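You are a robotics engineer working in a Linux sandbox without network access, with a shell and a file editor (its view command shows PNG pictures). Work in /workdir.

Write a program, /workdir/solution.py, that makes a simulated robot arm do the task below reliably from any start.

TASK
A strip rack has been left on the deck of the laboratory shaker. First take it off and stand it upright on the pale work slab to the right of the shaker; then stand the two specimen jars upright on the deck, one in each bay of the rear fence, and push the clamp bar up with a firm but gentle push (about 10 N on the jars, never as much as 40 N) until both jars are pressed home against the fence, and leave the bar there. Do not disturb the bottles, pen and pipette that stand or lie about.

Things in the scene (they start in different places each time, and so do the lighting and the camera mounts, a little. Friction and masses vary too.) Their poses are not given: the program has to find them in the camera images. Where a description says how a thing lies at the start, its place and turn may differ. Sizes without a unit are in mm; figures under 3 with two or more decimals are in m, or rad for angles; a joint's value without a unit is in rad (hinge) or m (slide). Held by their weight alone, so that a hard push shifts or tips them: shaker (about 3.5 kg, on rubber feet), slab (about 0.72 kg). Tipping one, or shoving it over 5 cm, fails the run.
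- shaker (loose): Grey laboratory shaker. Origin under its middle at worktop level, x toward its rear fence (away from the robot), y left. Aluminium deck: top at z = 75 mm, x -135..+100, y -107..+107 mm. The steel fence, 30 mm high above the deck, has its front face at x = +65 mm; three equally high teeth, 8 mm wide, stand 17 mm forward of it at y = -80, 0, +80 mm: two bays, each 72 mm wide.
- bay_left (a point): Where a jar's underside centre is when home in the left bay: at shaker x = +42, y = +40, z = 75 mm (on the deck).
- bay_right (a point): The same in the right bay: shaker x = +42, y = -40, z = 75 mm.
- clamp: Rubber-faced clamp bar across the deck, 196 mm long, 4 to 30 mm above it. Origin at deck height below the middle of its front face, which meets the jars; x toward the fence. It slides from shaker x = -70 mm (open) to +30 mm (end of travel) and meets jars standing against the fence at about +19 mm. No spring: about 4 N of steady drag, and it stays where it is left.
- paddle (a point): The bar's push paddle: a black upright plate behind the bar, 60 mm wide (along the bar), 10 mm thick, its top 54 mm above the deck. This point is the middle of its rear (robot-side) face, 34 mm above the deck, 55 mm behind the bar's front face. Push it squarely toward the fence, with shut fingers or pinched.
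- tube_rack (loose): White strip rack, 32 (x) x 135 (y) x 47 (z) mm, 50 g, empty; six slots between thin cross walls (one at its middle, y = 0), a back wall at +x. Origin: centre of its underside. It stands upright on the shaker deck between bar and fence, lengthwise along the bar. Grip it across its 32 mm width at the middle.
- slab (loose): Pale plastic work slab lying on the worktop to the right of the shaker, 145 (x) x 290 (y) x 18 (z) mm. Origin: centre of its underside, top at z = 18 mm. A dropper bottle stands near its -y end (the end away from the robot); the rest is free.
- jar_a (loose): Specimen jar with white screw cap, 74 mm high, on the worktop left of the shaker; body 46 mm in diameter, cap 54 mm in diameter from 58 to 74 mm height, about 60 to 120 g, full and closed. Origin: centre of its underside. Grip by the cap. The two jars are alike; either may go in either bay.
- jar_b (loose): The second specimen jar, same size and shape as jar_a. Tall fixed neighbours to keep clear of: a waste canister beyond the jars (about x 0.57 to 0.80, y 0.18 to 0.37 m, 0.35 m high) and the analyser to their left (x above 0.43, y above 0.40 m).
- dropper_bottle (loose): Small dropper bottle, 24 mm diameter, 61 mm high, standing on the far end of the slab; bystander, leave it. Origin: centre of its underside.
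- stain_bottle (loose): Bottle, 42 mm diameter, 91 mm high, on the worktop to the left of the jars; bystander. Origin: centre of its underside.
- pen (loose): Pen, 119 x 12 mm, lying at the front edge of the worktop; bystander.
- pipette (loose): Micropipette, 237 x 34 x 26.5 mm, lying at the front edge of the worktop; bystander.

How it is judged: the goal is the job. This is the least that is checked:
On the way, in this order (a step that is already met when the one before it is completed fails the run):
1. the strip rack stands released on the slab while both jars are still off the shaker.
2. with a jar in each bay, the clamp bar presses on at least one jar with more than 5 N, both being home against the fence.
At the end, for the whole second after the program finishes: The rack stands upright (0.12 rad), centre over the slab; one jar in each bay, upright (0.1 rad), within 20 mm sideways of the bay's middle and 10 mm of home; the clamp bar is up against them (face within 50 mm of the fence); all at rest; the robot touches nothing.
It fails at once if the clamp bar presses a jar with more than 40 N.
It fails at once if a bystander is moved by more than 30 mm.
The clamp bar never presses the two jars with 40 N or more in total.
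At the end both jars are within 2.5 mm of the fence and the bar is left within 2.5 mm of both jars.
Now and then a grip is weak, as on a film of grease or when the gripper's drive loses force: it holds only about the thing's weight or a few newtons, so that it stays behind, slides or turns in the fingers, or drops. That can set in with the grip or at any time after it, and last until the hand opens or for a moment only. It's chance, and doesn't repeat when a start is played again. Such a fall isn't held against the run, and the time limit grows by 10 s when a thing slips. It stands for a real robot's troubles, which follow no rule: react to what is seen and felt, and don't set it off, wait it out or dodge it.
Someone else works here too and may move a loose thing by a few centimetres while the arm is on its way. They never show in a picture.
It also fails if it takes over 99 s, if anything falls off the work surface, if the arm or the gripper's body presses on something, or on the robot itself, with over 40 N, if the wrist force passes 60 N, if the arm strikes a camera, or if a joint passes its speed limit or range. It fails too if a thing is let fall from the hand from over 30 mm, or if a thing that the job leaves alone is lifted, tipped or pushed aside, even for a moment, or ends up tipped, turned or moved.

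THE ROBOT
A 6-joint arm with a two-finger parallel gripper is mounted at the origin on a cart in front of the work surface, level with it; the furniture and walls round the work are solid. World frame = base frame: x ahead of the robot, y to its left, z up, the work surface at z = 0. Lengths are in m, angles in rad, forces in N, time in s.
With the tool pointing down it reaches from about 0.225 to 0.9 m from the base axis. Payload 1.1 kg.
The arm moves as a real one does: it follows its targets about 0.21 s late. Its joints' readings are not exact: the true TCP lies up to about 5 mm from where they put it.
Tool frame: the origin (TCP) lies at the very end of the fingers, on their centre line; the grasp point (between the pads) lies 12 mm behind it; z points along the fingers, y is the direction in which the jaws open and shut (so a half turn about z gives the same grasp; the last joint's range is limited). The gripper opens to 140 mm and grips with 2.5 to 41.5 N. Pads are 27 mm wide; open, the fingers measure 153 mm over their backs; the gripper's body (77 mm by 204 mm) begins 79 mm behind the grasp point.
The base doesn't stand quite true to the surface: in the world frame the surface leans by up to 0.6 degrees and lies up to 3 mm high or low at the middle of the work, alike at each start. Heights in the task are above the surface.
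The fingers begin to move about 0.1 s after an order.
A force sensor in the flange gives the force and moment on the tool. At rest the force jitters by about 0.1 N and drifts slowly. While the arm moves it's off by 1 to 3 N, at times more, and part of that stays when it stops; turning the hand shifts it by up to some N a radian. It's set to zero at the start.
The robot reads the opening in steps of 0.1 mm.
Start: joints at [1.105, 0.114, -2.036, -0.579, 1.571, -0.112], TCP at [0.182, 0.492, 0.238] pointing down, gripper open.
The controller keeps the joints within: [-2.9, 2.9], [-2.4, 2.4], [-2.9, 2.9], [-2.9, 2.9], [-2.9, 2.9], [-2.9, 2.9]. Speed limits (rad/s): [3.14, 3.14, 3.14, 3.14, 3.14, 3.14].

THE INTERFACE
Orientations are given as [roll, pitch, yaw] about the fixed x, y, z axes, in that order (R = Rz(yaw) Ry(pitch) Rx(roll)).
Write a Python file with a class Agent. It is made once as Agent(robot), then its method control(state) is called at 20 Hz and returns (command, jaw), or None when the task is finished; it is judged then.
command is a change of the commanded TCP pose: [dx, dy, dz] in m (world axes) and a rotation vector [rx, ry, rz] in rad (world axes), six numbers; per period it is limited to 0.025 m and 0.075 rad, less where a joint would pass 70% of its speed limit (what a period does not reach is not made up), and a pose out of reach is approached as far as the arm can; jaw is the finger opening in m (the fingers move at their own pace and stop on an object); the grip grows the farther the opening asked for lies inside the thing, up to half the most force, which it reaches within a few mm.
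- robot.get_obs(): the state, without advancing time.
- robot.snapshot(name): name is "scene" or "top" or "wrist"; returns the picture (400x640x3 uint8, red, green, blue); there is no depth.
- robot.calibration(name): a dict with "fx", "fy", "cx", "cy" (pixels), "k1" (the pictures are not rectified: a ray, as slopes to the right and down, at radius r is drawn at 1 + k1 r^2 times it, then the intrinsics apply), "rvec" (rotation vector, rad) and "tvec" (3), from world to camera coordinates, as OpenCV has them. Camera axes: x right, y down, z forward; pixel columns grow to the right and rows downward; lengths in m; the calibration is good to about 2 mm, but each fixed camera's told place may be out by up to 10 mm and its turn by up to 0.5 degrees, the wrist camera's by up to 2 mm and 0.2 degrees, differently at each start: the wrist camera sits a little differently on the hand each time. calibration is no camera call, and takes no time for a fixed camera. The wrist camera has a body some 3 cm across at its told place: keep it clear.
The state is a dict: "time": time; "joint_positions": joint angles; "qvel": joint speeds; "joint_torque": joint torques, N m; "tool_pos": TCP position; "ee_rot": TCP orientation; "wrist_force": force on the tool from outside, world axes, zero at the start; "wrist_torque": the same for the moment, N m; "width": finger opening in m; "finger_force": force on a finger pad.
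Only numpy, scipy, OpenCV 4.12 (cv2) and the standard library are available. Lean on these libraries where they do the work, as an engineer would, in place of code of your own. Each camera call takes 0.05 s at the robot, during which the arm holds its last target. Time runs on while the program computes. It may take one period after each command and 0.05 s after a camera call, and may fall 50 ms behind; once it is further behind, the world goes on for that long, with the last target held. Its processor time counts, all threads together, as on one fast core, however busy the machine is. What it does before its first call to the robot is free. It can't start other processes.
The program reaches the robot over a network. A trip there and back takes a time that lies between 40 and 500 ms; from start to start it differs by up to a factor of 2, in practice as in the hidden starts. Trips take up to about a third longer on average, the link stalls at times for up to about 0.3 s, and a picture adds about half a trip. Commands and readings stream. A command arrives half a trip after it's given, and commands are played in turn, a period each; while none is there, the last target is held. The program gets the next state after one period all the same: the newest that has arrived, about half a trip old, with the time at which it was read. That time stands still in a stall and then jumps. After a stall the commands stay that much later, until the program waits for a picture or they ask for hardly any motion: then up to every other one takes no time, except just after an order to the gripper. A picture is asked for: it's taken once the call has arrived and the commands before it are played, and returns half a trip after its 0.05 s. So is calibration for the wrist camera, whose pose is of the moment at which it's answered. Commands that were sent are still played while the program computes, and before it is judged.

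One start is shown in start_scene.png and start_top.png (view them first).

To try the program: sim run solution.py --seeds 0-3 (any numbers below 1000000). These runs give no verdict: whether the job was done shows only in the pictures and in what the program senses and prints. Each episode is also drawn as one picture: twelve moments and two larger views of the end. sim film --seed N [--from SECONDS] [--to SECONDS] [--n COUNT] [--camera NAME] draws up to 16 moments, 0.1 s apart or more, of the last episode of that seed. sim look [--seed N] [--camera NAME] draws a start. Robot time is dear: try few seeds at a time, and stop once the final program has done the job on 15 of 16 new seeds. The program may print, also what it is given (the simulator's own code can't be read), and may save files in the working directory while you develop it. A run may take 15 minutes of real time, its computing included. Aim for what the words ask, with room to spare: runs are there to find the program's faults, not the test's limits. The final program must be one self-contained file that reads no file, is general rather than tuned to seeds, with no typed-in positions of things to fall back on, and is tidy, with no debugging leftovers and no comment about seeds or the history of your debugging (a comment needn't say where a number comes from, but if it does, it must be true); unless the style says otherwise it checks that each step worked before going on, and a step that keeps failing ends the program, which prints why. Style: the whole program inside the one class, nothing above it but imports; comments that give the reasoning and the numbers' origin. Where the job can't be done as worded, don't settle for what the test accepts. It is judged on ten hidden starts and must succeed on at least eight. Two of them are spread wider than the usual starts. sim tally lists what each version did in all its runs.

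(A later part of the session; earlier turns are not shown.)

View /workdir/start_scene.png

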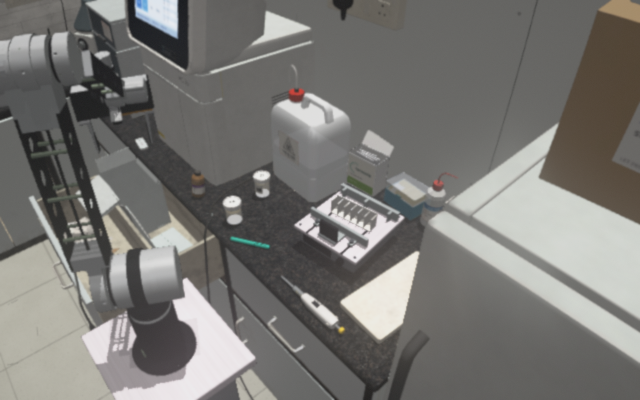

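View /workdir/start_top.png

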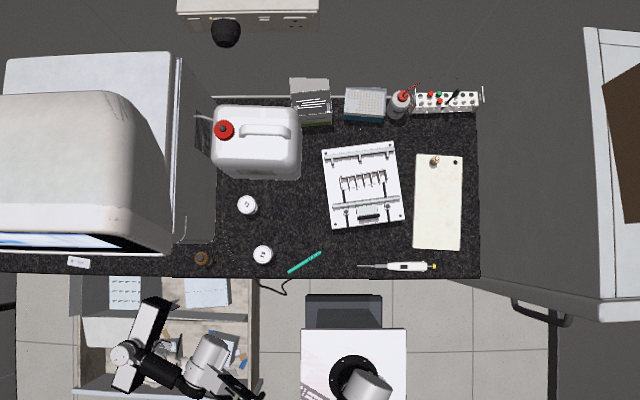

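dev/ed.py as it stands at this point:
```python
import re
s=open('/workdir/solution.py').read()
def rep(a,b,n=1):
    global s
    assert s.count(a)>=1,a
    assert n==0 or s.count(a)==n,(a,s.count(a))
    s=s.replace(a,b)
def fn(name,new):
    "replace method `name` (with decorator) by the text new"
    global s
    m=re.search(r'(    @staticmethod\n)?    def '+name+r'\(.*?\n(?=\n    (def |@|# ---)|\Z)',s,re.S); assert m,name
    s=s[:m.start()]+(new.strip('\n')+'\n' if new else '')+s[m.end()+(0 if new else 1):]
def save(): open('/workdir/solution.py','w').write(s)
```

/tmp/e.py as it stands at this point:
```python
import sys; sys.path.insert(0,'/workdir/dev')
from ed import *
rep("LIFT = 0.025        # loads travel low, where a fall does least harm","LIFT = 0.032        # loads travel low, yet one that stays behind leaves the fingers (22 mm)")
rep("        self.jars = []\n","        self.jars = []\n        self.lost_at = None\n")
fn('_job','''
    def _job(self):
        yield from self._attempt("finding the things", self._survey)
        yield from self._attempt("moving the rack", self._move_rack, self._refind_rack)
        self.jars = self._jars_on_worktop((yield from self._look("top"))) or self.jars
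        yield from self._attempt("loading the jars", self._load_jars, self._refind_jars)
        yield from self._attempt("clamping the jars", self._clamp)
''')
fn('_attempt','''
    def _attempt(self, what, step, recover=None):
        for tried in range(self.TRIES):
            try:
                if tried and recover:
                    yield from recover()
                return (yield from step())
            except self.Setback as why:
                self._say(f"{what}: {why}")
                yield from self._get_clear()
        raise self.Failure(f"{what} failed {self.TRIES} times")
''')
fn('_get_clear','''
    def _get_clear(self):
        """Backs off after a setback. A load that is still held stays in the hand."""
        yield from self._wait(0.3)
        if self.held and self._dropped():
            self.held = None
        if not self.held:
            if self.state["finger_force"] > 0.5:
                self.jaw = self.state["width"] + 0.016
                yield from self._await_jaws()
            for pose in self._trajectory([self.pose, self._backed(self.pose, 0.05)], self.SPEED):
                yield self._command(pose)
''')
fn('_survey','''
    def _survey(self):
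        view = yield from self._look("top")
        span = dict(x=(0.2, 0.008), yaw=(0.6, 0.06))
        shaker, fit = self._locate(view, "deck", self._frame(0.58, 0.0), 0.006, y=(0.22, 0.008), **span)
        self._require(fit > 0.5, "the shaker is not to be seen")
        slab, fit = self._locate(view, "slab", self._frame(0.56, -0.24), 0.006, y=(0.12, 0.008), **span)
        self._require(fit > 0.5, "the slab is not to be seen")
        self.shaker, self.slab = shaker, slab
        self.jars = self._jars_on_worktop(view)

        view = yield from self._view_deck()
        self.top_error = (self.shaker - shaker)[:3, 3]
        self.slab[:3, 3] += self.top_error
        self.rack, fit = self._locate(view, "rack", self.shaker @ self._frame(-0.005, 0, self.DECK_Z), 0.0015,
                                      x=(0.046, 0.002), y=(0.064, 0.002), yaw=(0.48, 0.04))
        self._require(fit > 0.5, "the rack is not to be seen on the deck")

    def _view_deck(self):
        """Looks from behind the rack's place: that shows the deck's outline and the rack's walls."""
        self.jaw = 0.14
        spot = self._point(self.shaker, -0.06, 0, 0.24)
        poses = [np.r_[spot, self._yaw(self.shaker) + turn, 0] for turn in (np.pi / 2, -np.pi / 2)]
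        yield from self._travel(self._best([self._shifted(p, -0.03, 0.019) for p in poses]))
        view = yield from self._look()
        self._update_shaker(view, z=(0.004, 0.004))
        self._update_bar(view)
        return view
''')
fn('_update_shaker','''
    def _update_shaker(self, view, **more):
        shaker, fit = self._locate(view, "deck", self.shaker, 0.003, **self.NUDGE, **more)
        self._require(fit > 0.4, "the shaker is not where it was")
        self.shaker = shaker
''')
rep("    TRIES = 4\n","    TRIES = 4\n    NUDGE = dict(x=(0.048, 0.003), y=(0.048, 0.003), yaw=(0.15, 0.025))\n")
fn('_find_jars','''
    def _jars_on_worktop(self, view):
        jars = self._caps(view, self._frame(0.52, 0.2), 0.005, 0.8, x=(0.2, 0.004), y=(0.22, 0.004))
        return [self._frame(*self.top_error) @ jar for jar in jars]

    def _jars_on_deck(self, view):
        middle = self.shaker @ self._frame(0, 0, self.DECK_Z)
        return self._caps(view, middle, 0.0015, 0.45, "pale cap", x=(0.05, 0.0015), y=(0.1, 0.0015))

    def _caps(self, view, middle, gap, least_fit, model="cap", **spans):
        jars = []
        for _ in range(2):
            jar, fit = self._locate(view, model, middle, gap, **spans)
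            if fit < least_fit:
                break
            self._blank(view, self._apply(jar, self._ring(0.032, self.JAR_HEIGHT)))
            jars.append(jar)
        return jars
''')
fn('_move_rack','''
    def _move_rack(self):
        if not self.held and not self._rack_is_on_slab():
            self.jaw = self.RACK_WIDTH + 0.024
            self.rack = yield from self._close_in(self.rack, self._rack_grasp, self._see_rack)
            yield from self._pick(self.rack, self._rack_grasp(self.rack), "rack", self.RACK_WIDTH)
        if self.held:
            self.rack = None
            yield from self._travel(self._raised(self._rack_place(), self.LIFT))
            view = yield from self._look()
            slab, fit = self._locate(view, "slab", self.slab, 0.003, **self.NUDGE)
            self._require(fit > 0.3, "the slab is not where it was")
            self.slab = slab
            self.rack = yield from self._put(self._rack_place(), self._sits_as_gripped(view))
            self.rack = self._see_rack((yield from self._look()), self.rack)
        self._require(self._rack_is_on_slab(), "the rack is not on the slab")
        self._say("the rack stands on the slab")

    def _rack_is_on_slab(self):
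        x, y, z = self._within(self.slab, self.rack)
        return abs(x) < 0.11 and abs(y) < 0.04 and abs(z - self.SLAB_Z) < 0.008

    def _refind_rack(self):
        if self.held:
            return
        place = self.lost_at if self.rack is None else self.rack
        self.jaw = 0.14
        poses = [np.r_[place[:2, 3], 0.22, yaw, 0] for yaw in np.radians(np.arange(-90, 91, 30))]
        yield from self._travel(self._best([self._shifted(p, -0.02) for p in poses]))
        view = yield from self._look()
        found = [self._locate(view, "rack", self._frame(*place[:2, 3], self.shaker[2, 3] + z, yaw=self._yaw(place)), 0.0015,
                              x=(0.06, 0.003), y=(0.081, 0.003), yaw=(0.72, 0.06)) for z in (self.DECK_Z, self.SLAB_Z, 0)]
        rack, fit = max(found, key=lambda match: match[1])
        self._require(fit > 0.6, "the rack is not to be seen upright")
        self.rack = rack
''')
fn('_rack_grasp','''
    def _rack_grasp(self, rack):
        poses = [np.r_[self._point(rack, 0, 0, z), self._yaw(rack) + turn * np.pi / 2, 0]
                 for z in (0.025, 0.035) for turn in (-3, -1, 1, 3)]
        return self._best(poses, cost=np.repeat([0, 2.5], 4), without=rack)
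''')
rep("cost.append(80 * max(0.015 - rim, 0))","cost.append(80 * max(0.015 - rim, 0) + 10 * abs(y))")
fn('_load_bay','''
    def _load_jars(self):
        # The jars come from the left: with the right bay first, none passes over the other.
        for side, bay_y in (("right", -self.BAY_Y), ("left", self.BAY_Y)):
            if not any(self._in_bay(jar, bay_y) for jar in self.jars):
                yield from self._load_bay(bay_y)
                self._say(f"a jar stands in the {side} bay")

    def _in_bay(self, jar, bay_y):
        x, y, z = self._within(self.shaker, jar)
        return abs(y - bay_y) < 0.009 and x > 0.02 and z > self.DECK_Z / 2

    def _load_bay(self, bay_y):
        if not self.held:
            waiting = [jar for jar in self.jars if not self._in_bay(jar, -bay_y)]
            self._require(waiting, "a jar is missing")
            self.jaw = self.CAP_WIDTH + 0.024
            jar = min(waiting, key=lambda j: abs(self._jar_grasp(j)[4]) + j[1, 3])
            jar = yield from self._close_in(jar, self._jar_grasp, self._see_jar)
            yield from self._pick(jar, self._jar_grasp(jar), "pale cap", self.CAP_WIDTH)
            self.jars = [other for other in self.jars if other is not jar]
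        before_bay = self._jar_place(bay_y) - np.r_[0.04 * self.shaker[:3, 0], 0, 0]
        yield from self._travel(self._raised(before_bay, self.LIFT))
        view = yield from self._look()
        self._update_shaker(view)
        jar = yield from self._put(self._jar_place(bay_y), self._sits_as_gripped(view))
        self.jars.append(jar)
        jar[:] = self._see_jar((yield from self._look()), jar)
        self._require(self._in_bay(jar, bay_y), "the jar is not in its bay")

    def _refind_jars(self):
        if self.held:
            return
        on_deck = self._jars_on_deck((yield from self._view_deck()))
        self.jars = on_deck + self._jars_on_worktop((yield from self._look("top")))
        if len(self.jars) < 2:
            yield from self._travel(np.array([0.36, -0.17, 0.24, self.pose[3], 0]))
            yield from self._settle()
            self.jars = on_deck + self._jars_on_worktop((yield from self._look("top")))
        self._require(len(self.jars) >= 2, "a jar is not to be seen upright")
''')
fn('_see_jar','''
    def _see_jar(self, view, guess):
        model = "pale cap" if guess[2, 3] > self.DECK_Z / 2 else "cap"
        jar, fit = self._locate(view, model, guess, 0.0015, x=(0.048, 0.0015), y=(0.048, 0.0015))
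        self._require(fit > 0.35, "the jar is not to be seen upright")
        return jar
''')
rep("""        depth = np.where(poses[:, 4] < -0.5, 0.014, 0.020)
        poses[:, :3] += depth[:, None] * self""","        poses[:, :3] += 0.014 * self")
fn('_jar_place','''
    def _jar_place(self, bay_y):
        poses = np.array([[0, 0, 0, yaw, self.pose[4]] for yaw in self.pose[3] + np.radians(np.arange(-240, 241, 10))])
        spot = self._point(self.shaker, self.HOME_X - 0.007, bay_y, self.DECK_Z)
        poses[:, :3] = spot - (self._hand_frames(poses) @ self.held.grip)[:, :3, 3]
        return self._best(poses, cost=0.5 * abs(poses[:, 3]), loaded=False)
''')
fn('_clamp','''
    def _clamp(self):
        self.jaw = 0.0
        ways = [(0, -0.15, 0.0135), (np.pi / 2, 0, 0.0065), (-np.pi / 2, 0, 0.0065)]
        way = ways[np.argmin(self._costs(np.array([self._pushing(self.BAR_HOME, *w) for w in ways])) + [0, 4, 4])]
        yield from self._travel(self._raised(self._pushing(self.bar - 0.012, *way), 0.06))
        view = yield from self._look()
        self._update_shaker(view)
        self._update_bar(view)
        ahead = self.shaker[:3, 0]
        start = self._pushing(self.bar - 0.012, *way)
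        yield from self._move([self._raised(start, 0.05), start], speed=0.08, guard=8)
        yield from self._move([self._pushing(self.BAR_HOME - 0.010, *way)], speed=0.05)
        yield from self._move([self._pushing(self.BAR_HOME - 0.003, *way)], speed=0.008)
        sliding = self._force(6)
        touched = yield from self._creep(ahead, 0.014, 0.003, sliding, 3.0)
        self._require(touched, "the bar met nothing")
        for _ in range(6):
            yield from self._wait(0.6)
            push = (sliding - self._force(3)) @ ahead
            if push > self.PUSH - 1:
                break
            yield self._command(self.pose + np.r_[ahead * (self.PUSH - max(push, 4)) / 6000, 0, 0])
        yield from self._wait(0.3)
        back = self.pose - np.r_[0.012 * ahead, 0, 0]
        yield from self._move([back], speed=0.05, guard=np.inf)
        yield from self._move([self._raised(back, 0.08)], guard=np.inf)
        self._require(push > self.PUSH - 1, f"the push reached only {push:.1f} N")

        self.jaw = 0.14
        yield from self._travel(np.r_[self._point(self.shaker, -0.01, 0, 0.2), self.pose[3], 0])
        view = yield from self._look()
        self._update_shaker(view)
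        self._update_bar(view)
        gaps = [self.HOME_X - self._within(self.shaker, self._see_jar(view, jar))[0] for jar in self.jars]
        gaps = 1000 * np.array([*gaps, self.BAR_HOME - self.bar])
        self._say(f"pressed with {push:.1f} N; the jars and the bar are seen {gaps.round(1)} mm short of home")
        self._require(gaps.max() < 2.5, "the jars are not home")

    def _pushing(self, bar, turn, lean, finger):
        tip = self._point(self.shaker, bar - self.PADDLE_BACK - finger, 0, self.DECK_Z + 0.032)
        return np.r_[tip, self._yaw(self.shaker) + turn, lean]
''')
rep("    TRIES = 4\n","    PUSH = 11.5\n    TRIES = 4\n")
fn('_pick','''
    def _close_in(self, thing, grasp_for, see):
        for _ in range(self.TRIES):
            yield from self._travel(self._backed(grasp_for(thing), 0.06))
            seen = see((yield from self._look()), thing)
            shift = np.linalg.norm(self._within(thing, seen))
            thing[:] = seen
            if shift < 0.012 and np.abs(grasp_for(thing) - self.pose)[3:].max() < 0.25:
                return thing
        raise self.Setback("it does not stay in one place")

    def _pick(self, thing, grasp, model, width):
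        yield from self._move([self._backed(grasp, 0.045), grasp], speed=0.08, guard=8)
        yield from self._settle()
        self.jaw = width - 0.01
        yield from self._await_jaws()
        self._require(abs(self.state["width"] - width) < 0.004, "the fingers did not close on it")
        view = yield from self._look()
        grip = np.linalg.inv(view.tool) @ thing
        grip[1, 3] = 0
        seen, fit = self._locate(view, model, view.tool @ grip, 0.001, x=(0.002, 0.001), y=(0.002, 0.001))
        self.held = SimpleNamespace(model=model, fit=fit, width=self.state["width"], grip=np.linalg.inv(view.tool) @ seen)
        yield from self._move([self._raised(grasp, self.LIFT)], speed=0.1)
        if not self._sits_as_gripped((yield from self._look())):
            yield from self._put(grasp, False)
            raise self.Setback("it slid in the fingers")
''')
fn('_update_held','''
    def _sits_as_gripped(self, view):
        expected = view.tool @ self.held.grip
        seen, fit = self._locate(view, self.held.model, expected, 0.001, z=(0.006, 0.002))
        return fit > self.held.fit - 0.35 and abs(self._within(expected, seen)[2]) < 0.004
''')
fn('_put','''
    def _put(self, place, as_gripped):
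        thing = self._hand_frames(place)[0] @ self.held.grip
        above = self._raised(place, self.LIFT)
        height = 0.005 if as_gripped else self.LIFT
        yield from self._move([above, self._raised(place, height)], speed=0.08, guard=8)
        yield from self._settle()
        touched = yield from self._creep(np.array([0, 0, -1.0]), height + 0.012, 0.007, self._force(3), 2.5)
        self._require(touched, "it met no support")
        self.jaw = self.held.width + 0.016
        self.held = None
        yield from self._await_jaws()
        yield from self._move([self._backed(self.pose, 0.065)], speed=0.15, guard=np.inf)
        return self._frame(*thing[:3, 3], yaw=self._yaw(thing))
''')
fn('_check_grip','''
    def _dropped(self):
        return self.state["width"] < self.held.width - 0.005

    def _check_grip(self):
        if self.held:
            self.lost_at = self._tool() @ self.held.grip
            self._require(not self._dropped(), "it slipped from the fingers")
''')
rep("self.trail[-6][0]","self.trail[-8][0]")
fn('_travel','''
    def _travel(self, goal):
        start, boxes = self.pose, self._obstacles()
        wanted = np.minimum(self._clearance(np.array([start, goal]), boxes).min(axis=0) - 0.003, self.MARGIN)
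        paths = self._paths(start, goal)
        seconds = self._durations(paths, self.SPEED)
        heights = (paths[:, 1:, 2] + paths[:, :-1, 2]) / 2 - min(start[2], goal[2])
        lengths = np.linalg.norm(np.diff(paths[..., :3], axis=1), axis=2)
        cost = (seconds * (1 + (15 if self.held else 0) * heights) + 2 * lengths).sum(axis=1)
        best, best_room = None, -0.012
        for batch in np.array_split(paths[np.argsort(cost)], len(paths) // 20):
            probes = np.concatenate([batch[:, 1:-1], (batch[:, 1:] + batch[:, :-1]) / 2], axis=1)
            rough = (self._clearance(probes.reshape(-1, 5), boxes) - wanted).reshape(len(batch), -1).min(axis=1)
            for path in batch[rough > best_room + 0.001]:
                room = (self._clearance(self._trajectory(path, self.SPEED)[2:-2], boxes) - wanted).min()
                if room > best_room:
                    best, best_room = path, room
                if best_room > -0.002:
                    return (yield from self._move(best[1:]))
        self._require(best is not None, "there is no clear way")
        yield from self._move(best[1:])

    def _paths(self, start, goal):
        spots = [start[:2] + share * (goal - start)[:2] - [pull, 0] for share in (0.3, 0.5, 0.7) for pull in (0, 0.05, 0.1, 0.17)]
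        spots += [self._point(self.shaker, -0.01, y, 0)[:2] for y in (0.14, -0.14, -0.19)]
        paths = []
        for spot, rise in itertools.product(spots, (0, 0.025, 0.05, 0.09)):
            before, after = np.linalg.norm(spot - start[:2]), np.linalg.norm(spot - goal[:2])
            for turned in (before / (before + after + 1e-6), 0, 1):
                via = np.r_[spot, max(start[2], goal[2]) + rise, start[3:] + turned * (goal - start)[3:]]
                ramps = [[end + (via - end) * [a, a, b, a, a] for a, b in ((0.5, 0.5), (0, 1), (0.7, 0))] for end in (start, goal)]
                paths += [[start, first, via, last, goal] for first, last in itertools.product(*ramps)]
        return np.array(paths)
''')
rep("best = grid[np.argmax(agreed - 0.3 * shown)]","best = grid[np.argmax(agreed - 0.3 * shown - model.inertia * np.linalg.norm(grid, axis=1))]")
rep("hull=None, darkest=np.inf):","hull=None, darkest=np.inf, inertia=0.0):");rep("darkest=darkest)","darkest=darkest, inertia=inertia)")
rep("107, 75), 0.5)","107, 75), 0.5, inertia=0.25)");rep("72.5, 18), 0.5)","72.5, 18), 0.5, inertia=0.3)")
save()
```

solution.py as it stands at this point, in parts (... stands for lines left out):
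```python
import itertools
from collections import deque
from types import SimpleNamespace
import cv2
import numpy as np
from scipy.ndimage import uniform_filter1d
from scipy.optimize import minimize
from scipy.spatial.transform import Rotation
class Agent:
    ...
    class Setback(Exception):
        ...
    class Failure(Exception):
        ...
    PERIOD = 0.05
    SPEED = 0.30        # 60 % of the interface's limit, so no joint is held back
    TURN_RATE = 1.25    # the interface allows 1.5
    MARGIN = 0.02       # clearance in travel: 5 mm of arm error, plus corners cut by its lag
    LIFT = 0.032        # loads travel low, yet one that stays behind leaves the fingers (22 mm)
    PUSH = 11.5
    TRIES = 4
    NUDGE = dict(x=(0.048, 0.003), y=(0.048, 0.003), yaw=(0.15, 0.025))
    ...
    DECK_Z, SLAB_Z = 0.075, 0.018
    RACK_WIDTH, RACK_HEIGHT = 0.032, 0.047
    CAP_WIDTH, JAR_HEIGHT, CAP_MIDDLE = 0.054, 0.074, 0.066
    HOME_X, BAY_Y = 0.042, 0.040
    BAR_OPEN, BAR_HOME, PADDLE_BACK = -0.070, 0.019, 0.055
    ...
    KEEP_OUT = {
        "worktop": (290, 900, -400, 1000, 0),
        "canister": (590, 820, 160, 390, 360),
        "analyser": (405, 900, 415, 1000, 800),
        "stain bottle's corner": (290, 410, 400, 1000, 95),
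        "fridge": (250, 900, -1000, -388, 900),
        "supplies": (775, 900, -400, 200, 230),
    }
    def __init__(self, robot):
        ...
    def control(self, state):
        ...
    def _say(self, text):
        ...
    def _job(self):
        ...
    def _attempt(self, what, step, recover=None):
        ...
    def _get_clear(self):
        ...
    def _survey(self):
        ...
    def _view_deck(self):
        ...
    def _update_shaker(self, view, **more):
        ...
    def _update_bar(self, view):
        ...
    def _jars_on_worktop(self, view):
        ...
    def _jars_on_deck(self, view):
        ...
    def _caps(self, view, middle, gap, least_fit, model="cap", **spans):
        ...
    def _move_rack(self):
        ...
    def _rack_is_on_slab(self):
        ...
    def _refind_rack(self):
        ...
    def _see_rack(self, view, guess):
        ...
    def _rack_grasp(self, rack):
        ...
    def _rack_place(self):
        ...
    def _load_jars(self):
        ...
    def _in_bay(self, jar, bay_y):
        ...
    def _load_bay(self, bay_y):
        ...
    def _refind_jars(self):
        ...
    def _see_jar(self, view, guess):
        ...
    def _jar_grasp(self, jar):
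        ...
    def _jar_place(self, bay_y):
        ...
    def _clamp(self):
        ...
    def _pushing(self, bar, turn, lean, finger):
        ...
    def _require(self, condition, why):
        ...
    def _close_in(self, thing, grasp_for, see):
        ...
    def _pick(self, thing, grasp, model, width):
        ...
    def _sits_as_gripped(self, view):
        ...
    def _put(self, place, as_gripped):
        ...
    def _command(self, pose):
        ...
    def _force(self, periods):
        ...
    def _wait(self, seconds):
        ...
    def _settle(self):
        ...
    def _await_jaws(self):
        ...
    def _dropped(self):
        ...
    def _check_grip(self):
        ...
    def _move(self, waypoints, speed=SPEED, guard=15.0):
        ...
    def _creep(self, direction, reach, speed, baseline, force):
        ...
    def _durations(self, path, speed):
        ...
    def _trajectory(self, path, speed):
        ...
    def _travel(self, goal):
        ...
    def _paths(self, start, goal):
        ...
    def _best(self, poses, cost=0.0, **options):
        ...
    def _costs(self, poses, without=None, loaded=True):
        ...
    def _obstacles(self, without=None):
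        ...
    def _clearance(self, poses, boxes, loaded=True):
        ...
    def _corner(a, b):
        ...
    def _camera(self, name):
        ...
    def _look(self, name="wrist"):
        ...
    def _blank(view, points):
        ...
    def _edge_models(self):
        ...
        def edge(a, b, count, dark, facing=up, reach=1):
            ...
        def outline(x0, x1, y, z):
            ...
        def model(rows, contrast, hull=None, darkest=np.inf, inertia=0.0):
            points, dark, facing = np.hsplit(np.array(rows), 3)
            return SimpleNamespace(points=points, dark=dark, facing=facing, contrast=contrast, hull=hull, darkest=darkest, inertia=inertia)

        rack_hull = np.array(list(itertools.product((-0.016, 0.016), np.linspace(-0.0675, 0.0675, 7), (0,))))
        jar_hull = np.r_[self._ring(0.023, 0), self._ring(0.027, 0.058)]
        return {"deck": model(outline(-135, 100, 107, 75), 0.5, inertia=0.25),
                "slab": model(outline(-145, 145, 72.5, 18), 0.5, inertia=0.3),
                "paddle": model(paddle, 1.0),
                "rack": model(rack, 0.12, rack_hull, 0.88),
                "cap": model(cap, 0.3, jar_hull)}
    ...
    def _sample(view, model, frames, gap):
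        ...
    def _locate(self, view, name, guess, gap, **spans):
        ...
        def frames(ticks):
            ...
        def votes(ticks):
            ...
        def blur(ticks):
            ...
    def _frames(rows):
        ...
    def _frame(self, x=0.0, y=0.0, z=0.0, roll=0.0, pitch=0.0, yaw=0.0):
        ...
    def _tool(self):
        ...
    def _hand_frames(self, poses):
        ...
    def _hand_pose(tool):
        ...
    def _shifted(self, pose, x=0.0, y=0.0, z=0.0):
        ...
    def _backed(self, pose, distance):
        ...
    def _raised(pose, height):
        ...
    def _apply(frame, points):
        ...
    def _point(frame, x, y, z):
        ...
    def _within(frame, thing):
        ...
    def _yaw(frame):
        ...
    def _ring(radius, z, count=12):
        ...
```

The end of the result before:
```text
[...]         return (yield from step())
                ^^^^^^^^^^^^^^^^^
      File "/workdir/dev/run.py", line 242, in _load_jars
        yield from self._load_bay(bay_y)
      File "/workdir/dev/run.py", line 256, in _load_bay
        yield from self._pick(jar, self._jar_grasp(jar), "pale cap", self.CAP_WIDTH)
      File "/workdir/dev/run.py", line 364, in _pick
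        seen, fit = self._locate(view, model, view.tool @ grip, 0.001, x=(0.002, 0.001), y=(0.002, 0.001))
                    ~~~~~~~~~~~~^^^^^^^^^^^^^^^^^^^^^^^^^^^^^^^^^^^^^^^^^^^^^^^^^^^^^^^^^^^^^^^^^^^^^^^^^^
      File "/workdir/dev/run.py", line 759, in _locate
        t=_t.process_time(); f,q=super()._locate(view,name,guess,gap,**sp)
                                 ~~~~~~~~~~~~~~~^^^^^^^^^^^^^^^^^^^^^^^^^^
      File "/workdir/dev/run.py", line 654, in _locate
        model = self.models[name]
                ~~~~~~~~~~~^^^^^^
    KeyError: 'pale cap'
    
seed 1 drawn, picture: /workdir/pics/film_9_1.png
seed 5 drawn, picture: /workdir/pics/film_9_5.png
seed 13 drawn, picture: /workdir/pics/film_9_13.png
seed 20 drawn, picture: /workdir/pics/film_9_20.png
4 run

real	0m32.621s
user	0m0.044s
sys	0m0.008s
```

```bash
cd /workdir; cat > /tmp/e.py <<'E'
import sys; sys.path.insert(0,'/workdir/dev')
from ed import *
rep('''"cap": model(cap, 0.3, jar_hull)}''','''"cap": model(cap, 0.3),
                "pale cap": model(cap, 0.12, jar_hull)}''')
save()
E
python3 /tmp/e.py; python3 dev/off.py 1; python3 dev/off.py 20 | tail -9; python3 dev/off.py 5 | tail -5; python3 dev/off.py 13
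```

View /tmp/a.png

```text
0.3 pic0 deck fit 1.00 at [551.4  50.    0. ] rpy [0.    0.    0.177] d [-28.6  50.    0. ] cpu 0.14
0.3 pic0 slab fit 1.00 at [ 493.9 -290.2    0. ] rpy [ 0.    0.   -0.01] d [-66.1 -50.2   0. ] cpu 0.08
0.3 pic0 cap fit 1.00 at [420.4 246.2   0. ] rpy [0. 0. 0.] d [-99.6  46.2   0. ] cpu 0.02
0.3 pic0 cap fit 1.00 at [509.5 248.9   0. ] rpy [0. 0. 0.] d [-10.5  48.9   0. ] cpu 0.02
0.3    move [0.299 0.324 0.239 1.217 0.   ] [0.416 0.157 0.24  1.217 0.   ] [0.446 0.114 0.24  1.376 0.   ] [0.516 0.013 0.24  1.748 0.   ]
3.9 pic1 deck fit 0.92 at [554.9  33.7  -3.5] rpy [0.    0.    0.181] d [  3.5 -16.3  -3.5] cpu 0.10
3.9 pic1 paddle fit 0.93 at [492.1  22.2  71.5] rpy [0.    0.    0.181] d [-43.2  -7.9   0. ] cpu 0.00
3.9 pic1 rack fit 0.90 at [556.7  21.   71.5] rpy [0.    0.    0.134] d [  6.7 -11.9   0. ] cpu 0.25
3.9    move [0.522 0.014 0.24  1.741 0.   ] [0.528 0.016 0.24  1.735 0.   ] [0.543 0.018 0.198 1.72  0.   ] [0.557 0.021 0.157 1.705 0.   ]
5.7 pic2 rack fit 0.82 at [556.3  21.4  71.5] rpy [0.    0.    0.136] d [-0.4  0.4  0. ] cpu 0.01
5.7    move [0.556 0.021 0.142 1.707 0.   ] [0.556 0.021 0.097 1.707 0.   ]
8.0 pic3 rack fit 0.81 at [555.4  21.6  71.5] rpy [0.    0.    0.136] d [-0.9  0.2  0. ] cpu 0.00
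8.0    move [0.556 0.021 0.129 1.707 0.   ]
9.3 pic4 rack fit 0.83 at [555.2  21.6 103.8] rpy [0.    0.001 0.136] d [ 0.  -0.   0.3] cpu 0.01
9.3    move [ 0.568 -0.067  0.129  1.707  0.   ] [ 0.579 -0.155  0.129  1.707  0.   ] [ 0.509 -0.231  0.1    1.634 -0.   ] [ 0.438 -0.306  0.071  1.56  -0.   ]
11.8 pic5 slab fit 0.87 at [ 494.9 -306.3   -3.5] rpy [ 0.     0.    -0.008] d [-2.5  0.2  0. ] cpu 0.04
11.8 pic5 rack fit 0.83 at [ 437.9 -305.5   47.5] rpy [-0.    -0.001 -0.01 ] d [-0.   0.   0.6] cpu 0.00
11.8    move [ 0.436 -0.306  0.071  1.562 -0.   ] [ 0.436 -0.306  0.044  1.562 -0.   ]
14.5    move [ 0.436 -0.306  0.106  1.562 -0.   ]
16.0 pic6 rack fit 0.57 at [ 436.1 -310.4   14.5] rpy [ 0.     0.    -0.008] d [ 1.2 -4.6  0. ] cpu 0.01
16.0 pic6 rack fit 0.57 at [ 436.1 -310.4   14.5] rpy [ 0.     0.    -0.007] d [ 1.2 -4.6  0. ] cpu 0.19
16.0 ** the rack stands on the slab
16.4 pic7 cap fit 1.00 at [420.3 246.2   0. ] rpy [0. 0. 0.] d [-99.7  46.2   0. ] cpu 0.03
16.4 pic7 cap fit 1.00 at [509.4 248.8   0. ] rpy [0. 0. 0.] d [-10.6  48.8   0. ] cpu 0.03
16.4    move [ 0.407 -0.119  0.107  0.781 -0.   ] [0.377 0.069 0.109 0.    0.   ] [0.401 0.149 0.109 0.    0.   ] [ 0.424  0.23   0.109  0.    -0.   ]
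19.5 pic8 cap fit 1.00 at [425.4 233.7  -3.5] rpy [0. 0. 0.] d [1.6 3.8 0. ] cpu 0.02
19.5    move [ 0.425  0.234  0.094  0.    -0.   ] [ 0.425  0.234  0.049  0.    -0.   ]
11.2    move [ 0.56  -0.247  0.072  0.519 -0.   ] [ 0.56  -0.247  0.045  0.519 -0.   ]
13.7    move [ 0.56  -0.247  0.107  0.519 -0.   ]
15.1 pic6 rack fit 0.80 at [ 560.3 -249.3   15.3] rpy [ 0.     0.    -1.053] d [ 1.6 -3.7  0. ] cpu 0.01
15.1 ** the rack stands on the slab
15.3 pic7 cap fit 1.00 at [374.4 309.8   0. ] rpy [0. 0. 0.] d [-145.6  109.8    0. ] cpu 0.03
15.3 pic7 cap fit 0.99 at [528.9 314.2   0. ] rpy [0. 0. 0.] d [  8.9 114.2   0. ] cpu 0.03
15.3    move [ 0.488 -0.106  0.108  0.469 -0.   ] [0.417 0.035 0.109 0.419 0.   ] [0.395 0.176 0.109 0.419 0.   ] [ 0.374  0.317  0.109  0.419 -0.   ]
18.5 pic8 cap fit 0.96 at [378.3 318.2  -2.7] rpy [0. 0. 0.] d [4.3 1.3 0. ] cpu 0.02
18.5    move [ 0.378  0.318  0.094  0.419 -0.   ] [ 0.378  0.318  0.049  0.419 -0.   ]
15.1 pic7 cap fit 1.00 at [477.1 208.2   0. ] rpy [0. 0. 0.] d [-42.9   8.2   0. ] cpu 0.03
15.1 pic7 cap fit 1.00 at [541.  335.4   0. ] rpy [0. 0. 0.] d [ 21.  135.4   0. ] cpu 0.03
15.1    move [ 0.523 -0.133  0.151  0.51  -0.   ] [ 0.474 -0.02   0.197  0.51  -0.   ] [ 0.476  0.094  0.152  0.464 -0.   ] [ 0.478  0.207  0.107  0.419 -0.   ]
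18.1 pic8 cap fit 1.00 at [477.8 206.4  -4.7] rpy [0. 0. 0.] d [-0.1 -0.4  0. ] cpu 0.02
18.1    move [ 0.478  0.206  0.092  0.419 -0.   ] [ 0.478  0.206  0.047  0.419 -0.   ]
0.3 pic0 deck fit 0.99 at [553.1 -74.8   0. ] rpy [0.    0.    0.082] d [-26.9 -74.8   0. ] cpu 0.17
0.3 pic0 slab fit 0.98 at [ 601.2 -285.2    0. ] rpy [0.    0.    0.003] d [ 41.2 -45.2   0. ] cpu 0.08
0.3 pic0 cap fit 1.00 at [542.8 260.6   0. ] rpy [0. 0. 0.] d [22.8 60.6  0. ] cpu 0.02
0.3 pic0 cap fit 0.99 at [445.1 338.2   0. ] rpy [0. 0. 0.] d [-74.9 138.2   0. ] cpu 0.03
0.3    move [0.283 0.302 0.239 0.27  0.   ] [ 0.385  0.112  0.24  -0.677  0.   ] [ 0.428  0.03   0.24  -1.083  0.   ] [ 0.472 -0.051  0.24  -1.489  0.   ]
3.9 pic1 deck fit 1.00 at [540.9 -81.   -2.5] rpy [0.    0.    0.087] d [-12.2  -6.2  -2.5] cpu 0.10
3.9 pic1 paddle fit 0.84 at [483.5 -86.   72.5] rpy [0.    0.    0.087] d [-37.5  -3.3   0. ] cpu 0.00
3.9 pic1 rack fit 0.97 at [537.3 -86.1  72.5] rpy [0.    0.    0.081] d [ 1.4 -4.7  0. ] cpu 0.22
3.9    move [ 0.482 -0.057  0.24  -1.489  0.   ] [ 0.492 -0.062  0.24  -1.489  0.   ] [ 0.514 -0.074  0.199 -1.49   0.   ] [ 0.537 -0.086  0.157 -1.49   0.   ]
5.8 pic2 rack fit 0.61 at [538.9 -86.6  72.5] rpy [0.    0.    0.073] d [ 1.5 -0.5  0. ] cpu 0.01
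5.8 pic2 rack fit 0.66 at [537.  -65.2  72.5] rpy [0.    0.    0.071] d [-0.3 20.9  0. ] cpu 0.20
5.8    move [ 0.537 -0.083  0.157 -1.491  0.   ] [ 0.537 -0.08   0.157 -1.493  0.   ] [ 0.537 -0.065  0.157 -1.5    0.   ] [ 0.537 -0.065  0.157 -1.5    0.   ]
7.2 pic3 rack fit 0.62 at [536.4 -64.8  72.5] rpy [0.   0.   0.09] d [-0.6  0.4  0. ] cpu 0.01
7.2 pic3 rack fit 0.69 at [539.8 -86.   72.5] rpy [0.    0.    0.114] d [  2.8 -20.9   0. ] cpu 0.20
7.2    move [ 0.538 -0.07   0.157 -1.489  0.   ] [ 0.538 -0.076  0.157 -1.478  0.   ] [ 0.539 -0.081  0.157 -1.467  0.   ] [ 0.54  -0.086  0.157 -1.456  0.   ]
8.6 pic4 rack fit 0.59 at [536.1 -86.6  72.5] rpy [0.    0.    0.083] d [-3.7 -0.6  0. ] cpu 0.01
8.6 pic4 rack fit 0.58 at [536.1 -86.6  72.5] rpy [0.    0.    0.083] d [-3.7 -0.6  0. ] cpu 0.22
8.6    move [ 0.536 -0.087  0.142 -1.488  0.   ] [ 0.536 -0.087  0.097 -1.488  0.   ]
11.3 pic5 rack fit 0.60 at [534.3 -87.   72.5] rpy [0.    0.    0.083] d [-2.  -0.4  0. ] cpu 0.00
11.3    move [ 0.536 -0.087  0.129 -1.488  0.   ]
12.8 pic6 rack fit 0.60 at [533.9 -86.8 105. ] rpy [0.001 0.001 0.083] d [ 0.  -0.   0.9] cpu 0.00
12.8    move [ 0.548 -0.147  0.154 -0.966 -0.   ] [ 0.559 -0.208  0.179 -0.445 -0.   ] [ 0.564 -0.234  0.126 -0.221 -0.   ] [ 0.569 -0.26   0.073  0.003 -0.   ]
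15.6 pic7 slab fit 1.00 at [ 591.6 -292.    -2.5] rpy [0.    0.    0.005] d [ 2.7 -0.6  0. ] cpu 0.04
15.6 pic7 rack fit 0.80 at [ 569.1 -261.3   49.4] rpy [-0.     0.     1.574] d [-0.   0.   1.5] cpu 0.00
15.6    move [ 0.571 -0.26   0.073  0.005 -0.   ] [ 0.571 -0.26   0.046  0.005 -0.   ]
18.3    move [ 0.571 -0.26   0.106  0.005 -0.   ]
19.9 pic8 rack fit 0.61 at [ 572.9 -262.    15.5] rpy [0.    0.    1.565] d [1.4 0.1 0. ] cpu 0.01
19.9 pic8 rack fit 0.48 at [ 527.2 -263.3   15.5] rpy [0.    0.    1.578] d [-44.3  -1.2   0. ] cpu 0.20
19.9 ** moving the rack: the rack is not to be seen upright
20.7    move [ 0.565 -0.257  0.188 -0.18  -0.   ] [ 0.559 -0.255  0.22  -0.365 -0.   ] [ 0.558 -0.254  0.22  -0.413 -0.   ] [ 0.554 -0.252  0.22  -0.524  0.   ]
22.4 pic9 rack fit 0.45 at [ 587.  -211.7   72.5] rpy [0.    0.    1.681] d [15.5 50.4  0. ] cpu 0.17
22.4 pic9 rack fit 0.71 at [ 570.4 -261.5   15.5] rpy [0.    0.    1.575] d [-1.1  0.6  0. ] cpu 0.17
22.4 pic9 rack fit 0.49 at [ 569.7 -260.3   -2.5] rpy [0.    0.    1.577] d [-1.8  1.8  0. ] cpu 0.18
22.4 ** the rack stands on the slab
23.1 pic10 cap fit 1.00 at [542.7 260.6   0. ] rpy [0. 0. 0.] d [22.7 60.6  0. ] cpu 0.03
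23.1 pic10 cap fit 0.99 at [445.1 338.2   0. ] rpy [0. 0. 0.] d [-74.9 138.2   0. ] cpu 0.03
23.1    move [ 0.554 -0.252  0.22  -0.524  0.   ] [ 0.468 -0.077  0.22  -0.828  0.   ] [ 0.45   0.128  0.165 -1.147  0.   ] [ 0.433  0.332  0.109 -1.466 -0.   ]
26.7 pic11 cap fit 0.98 at [435.4 327.5  -2.5] rpy [0. 0. 0.] d [ 2.4 -4.5  0. ] cpu 0.01
26.7    move [ 0.435  0.328  0.094 -1.361 -0.   ] [ 0.435  0.328  0.049 -1.361 -0.   ]
```

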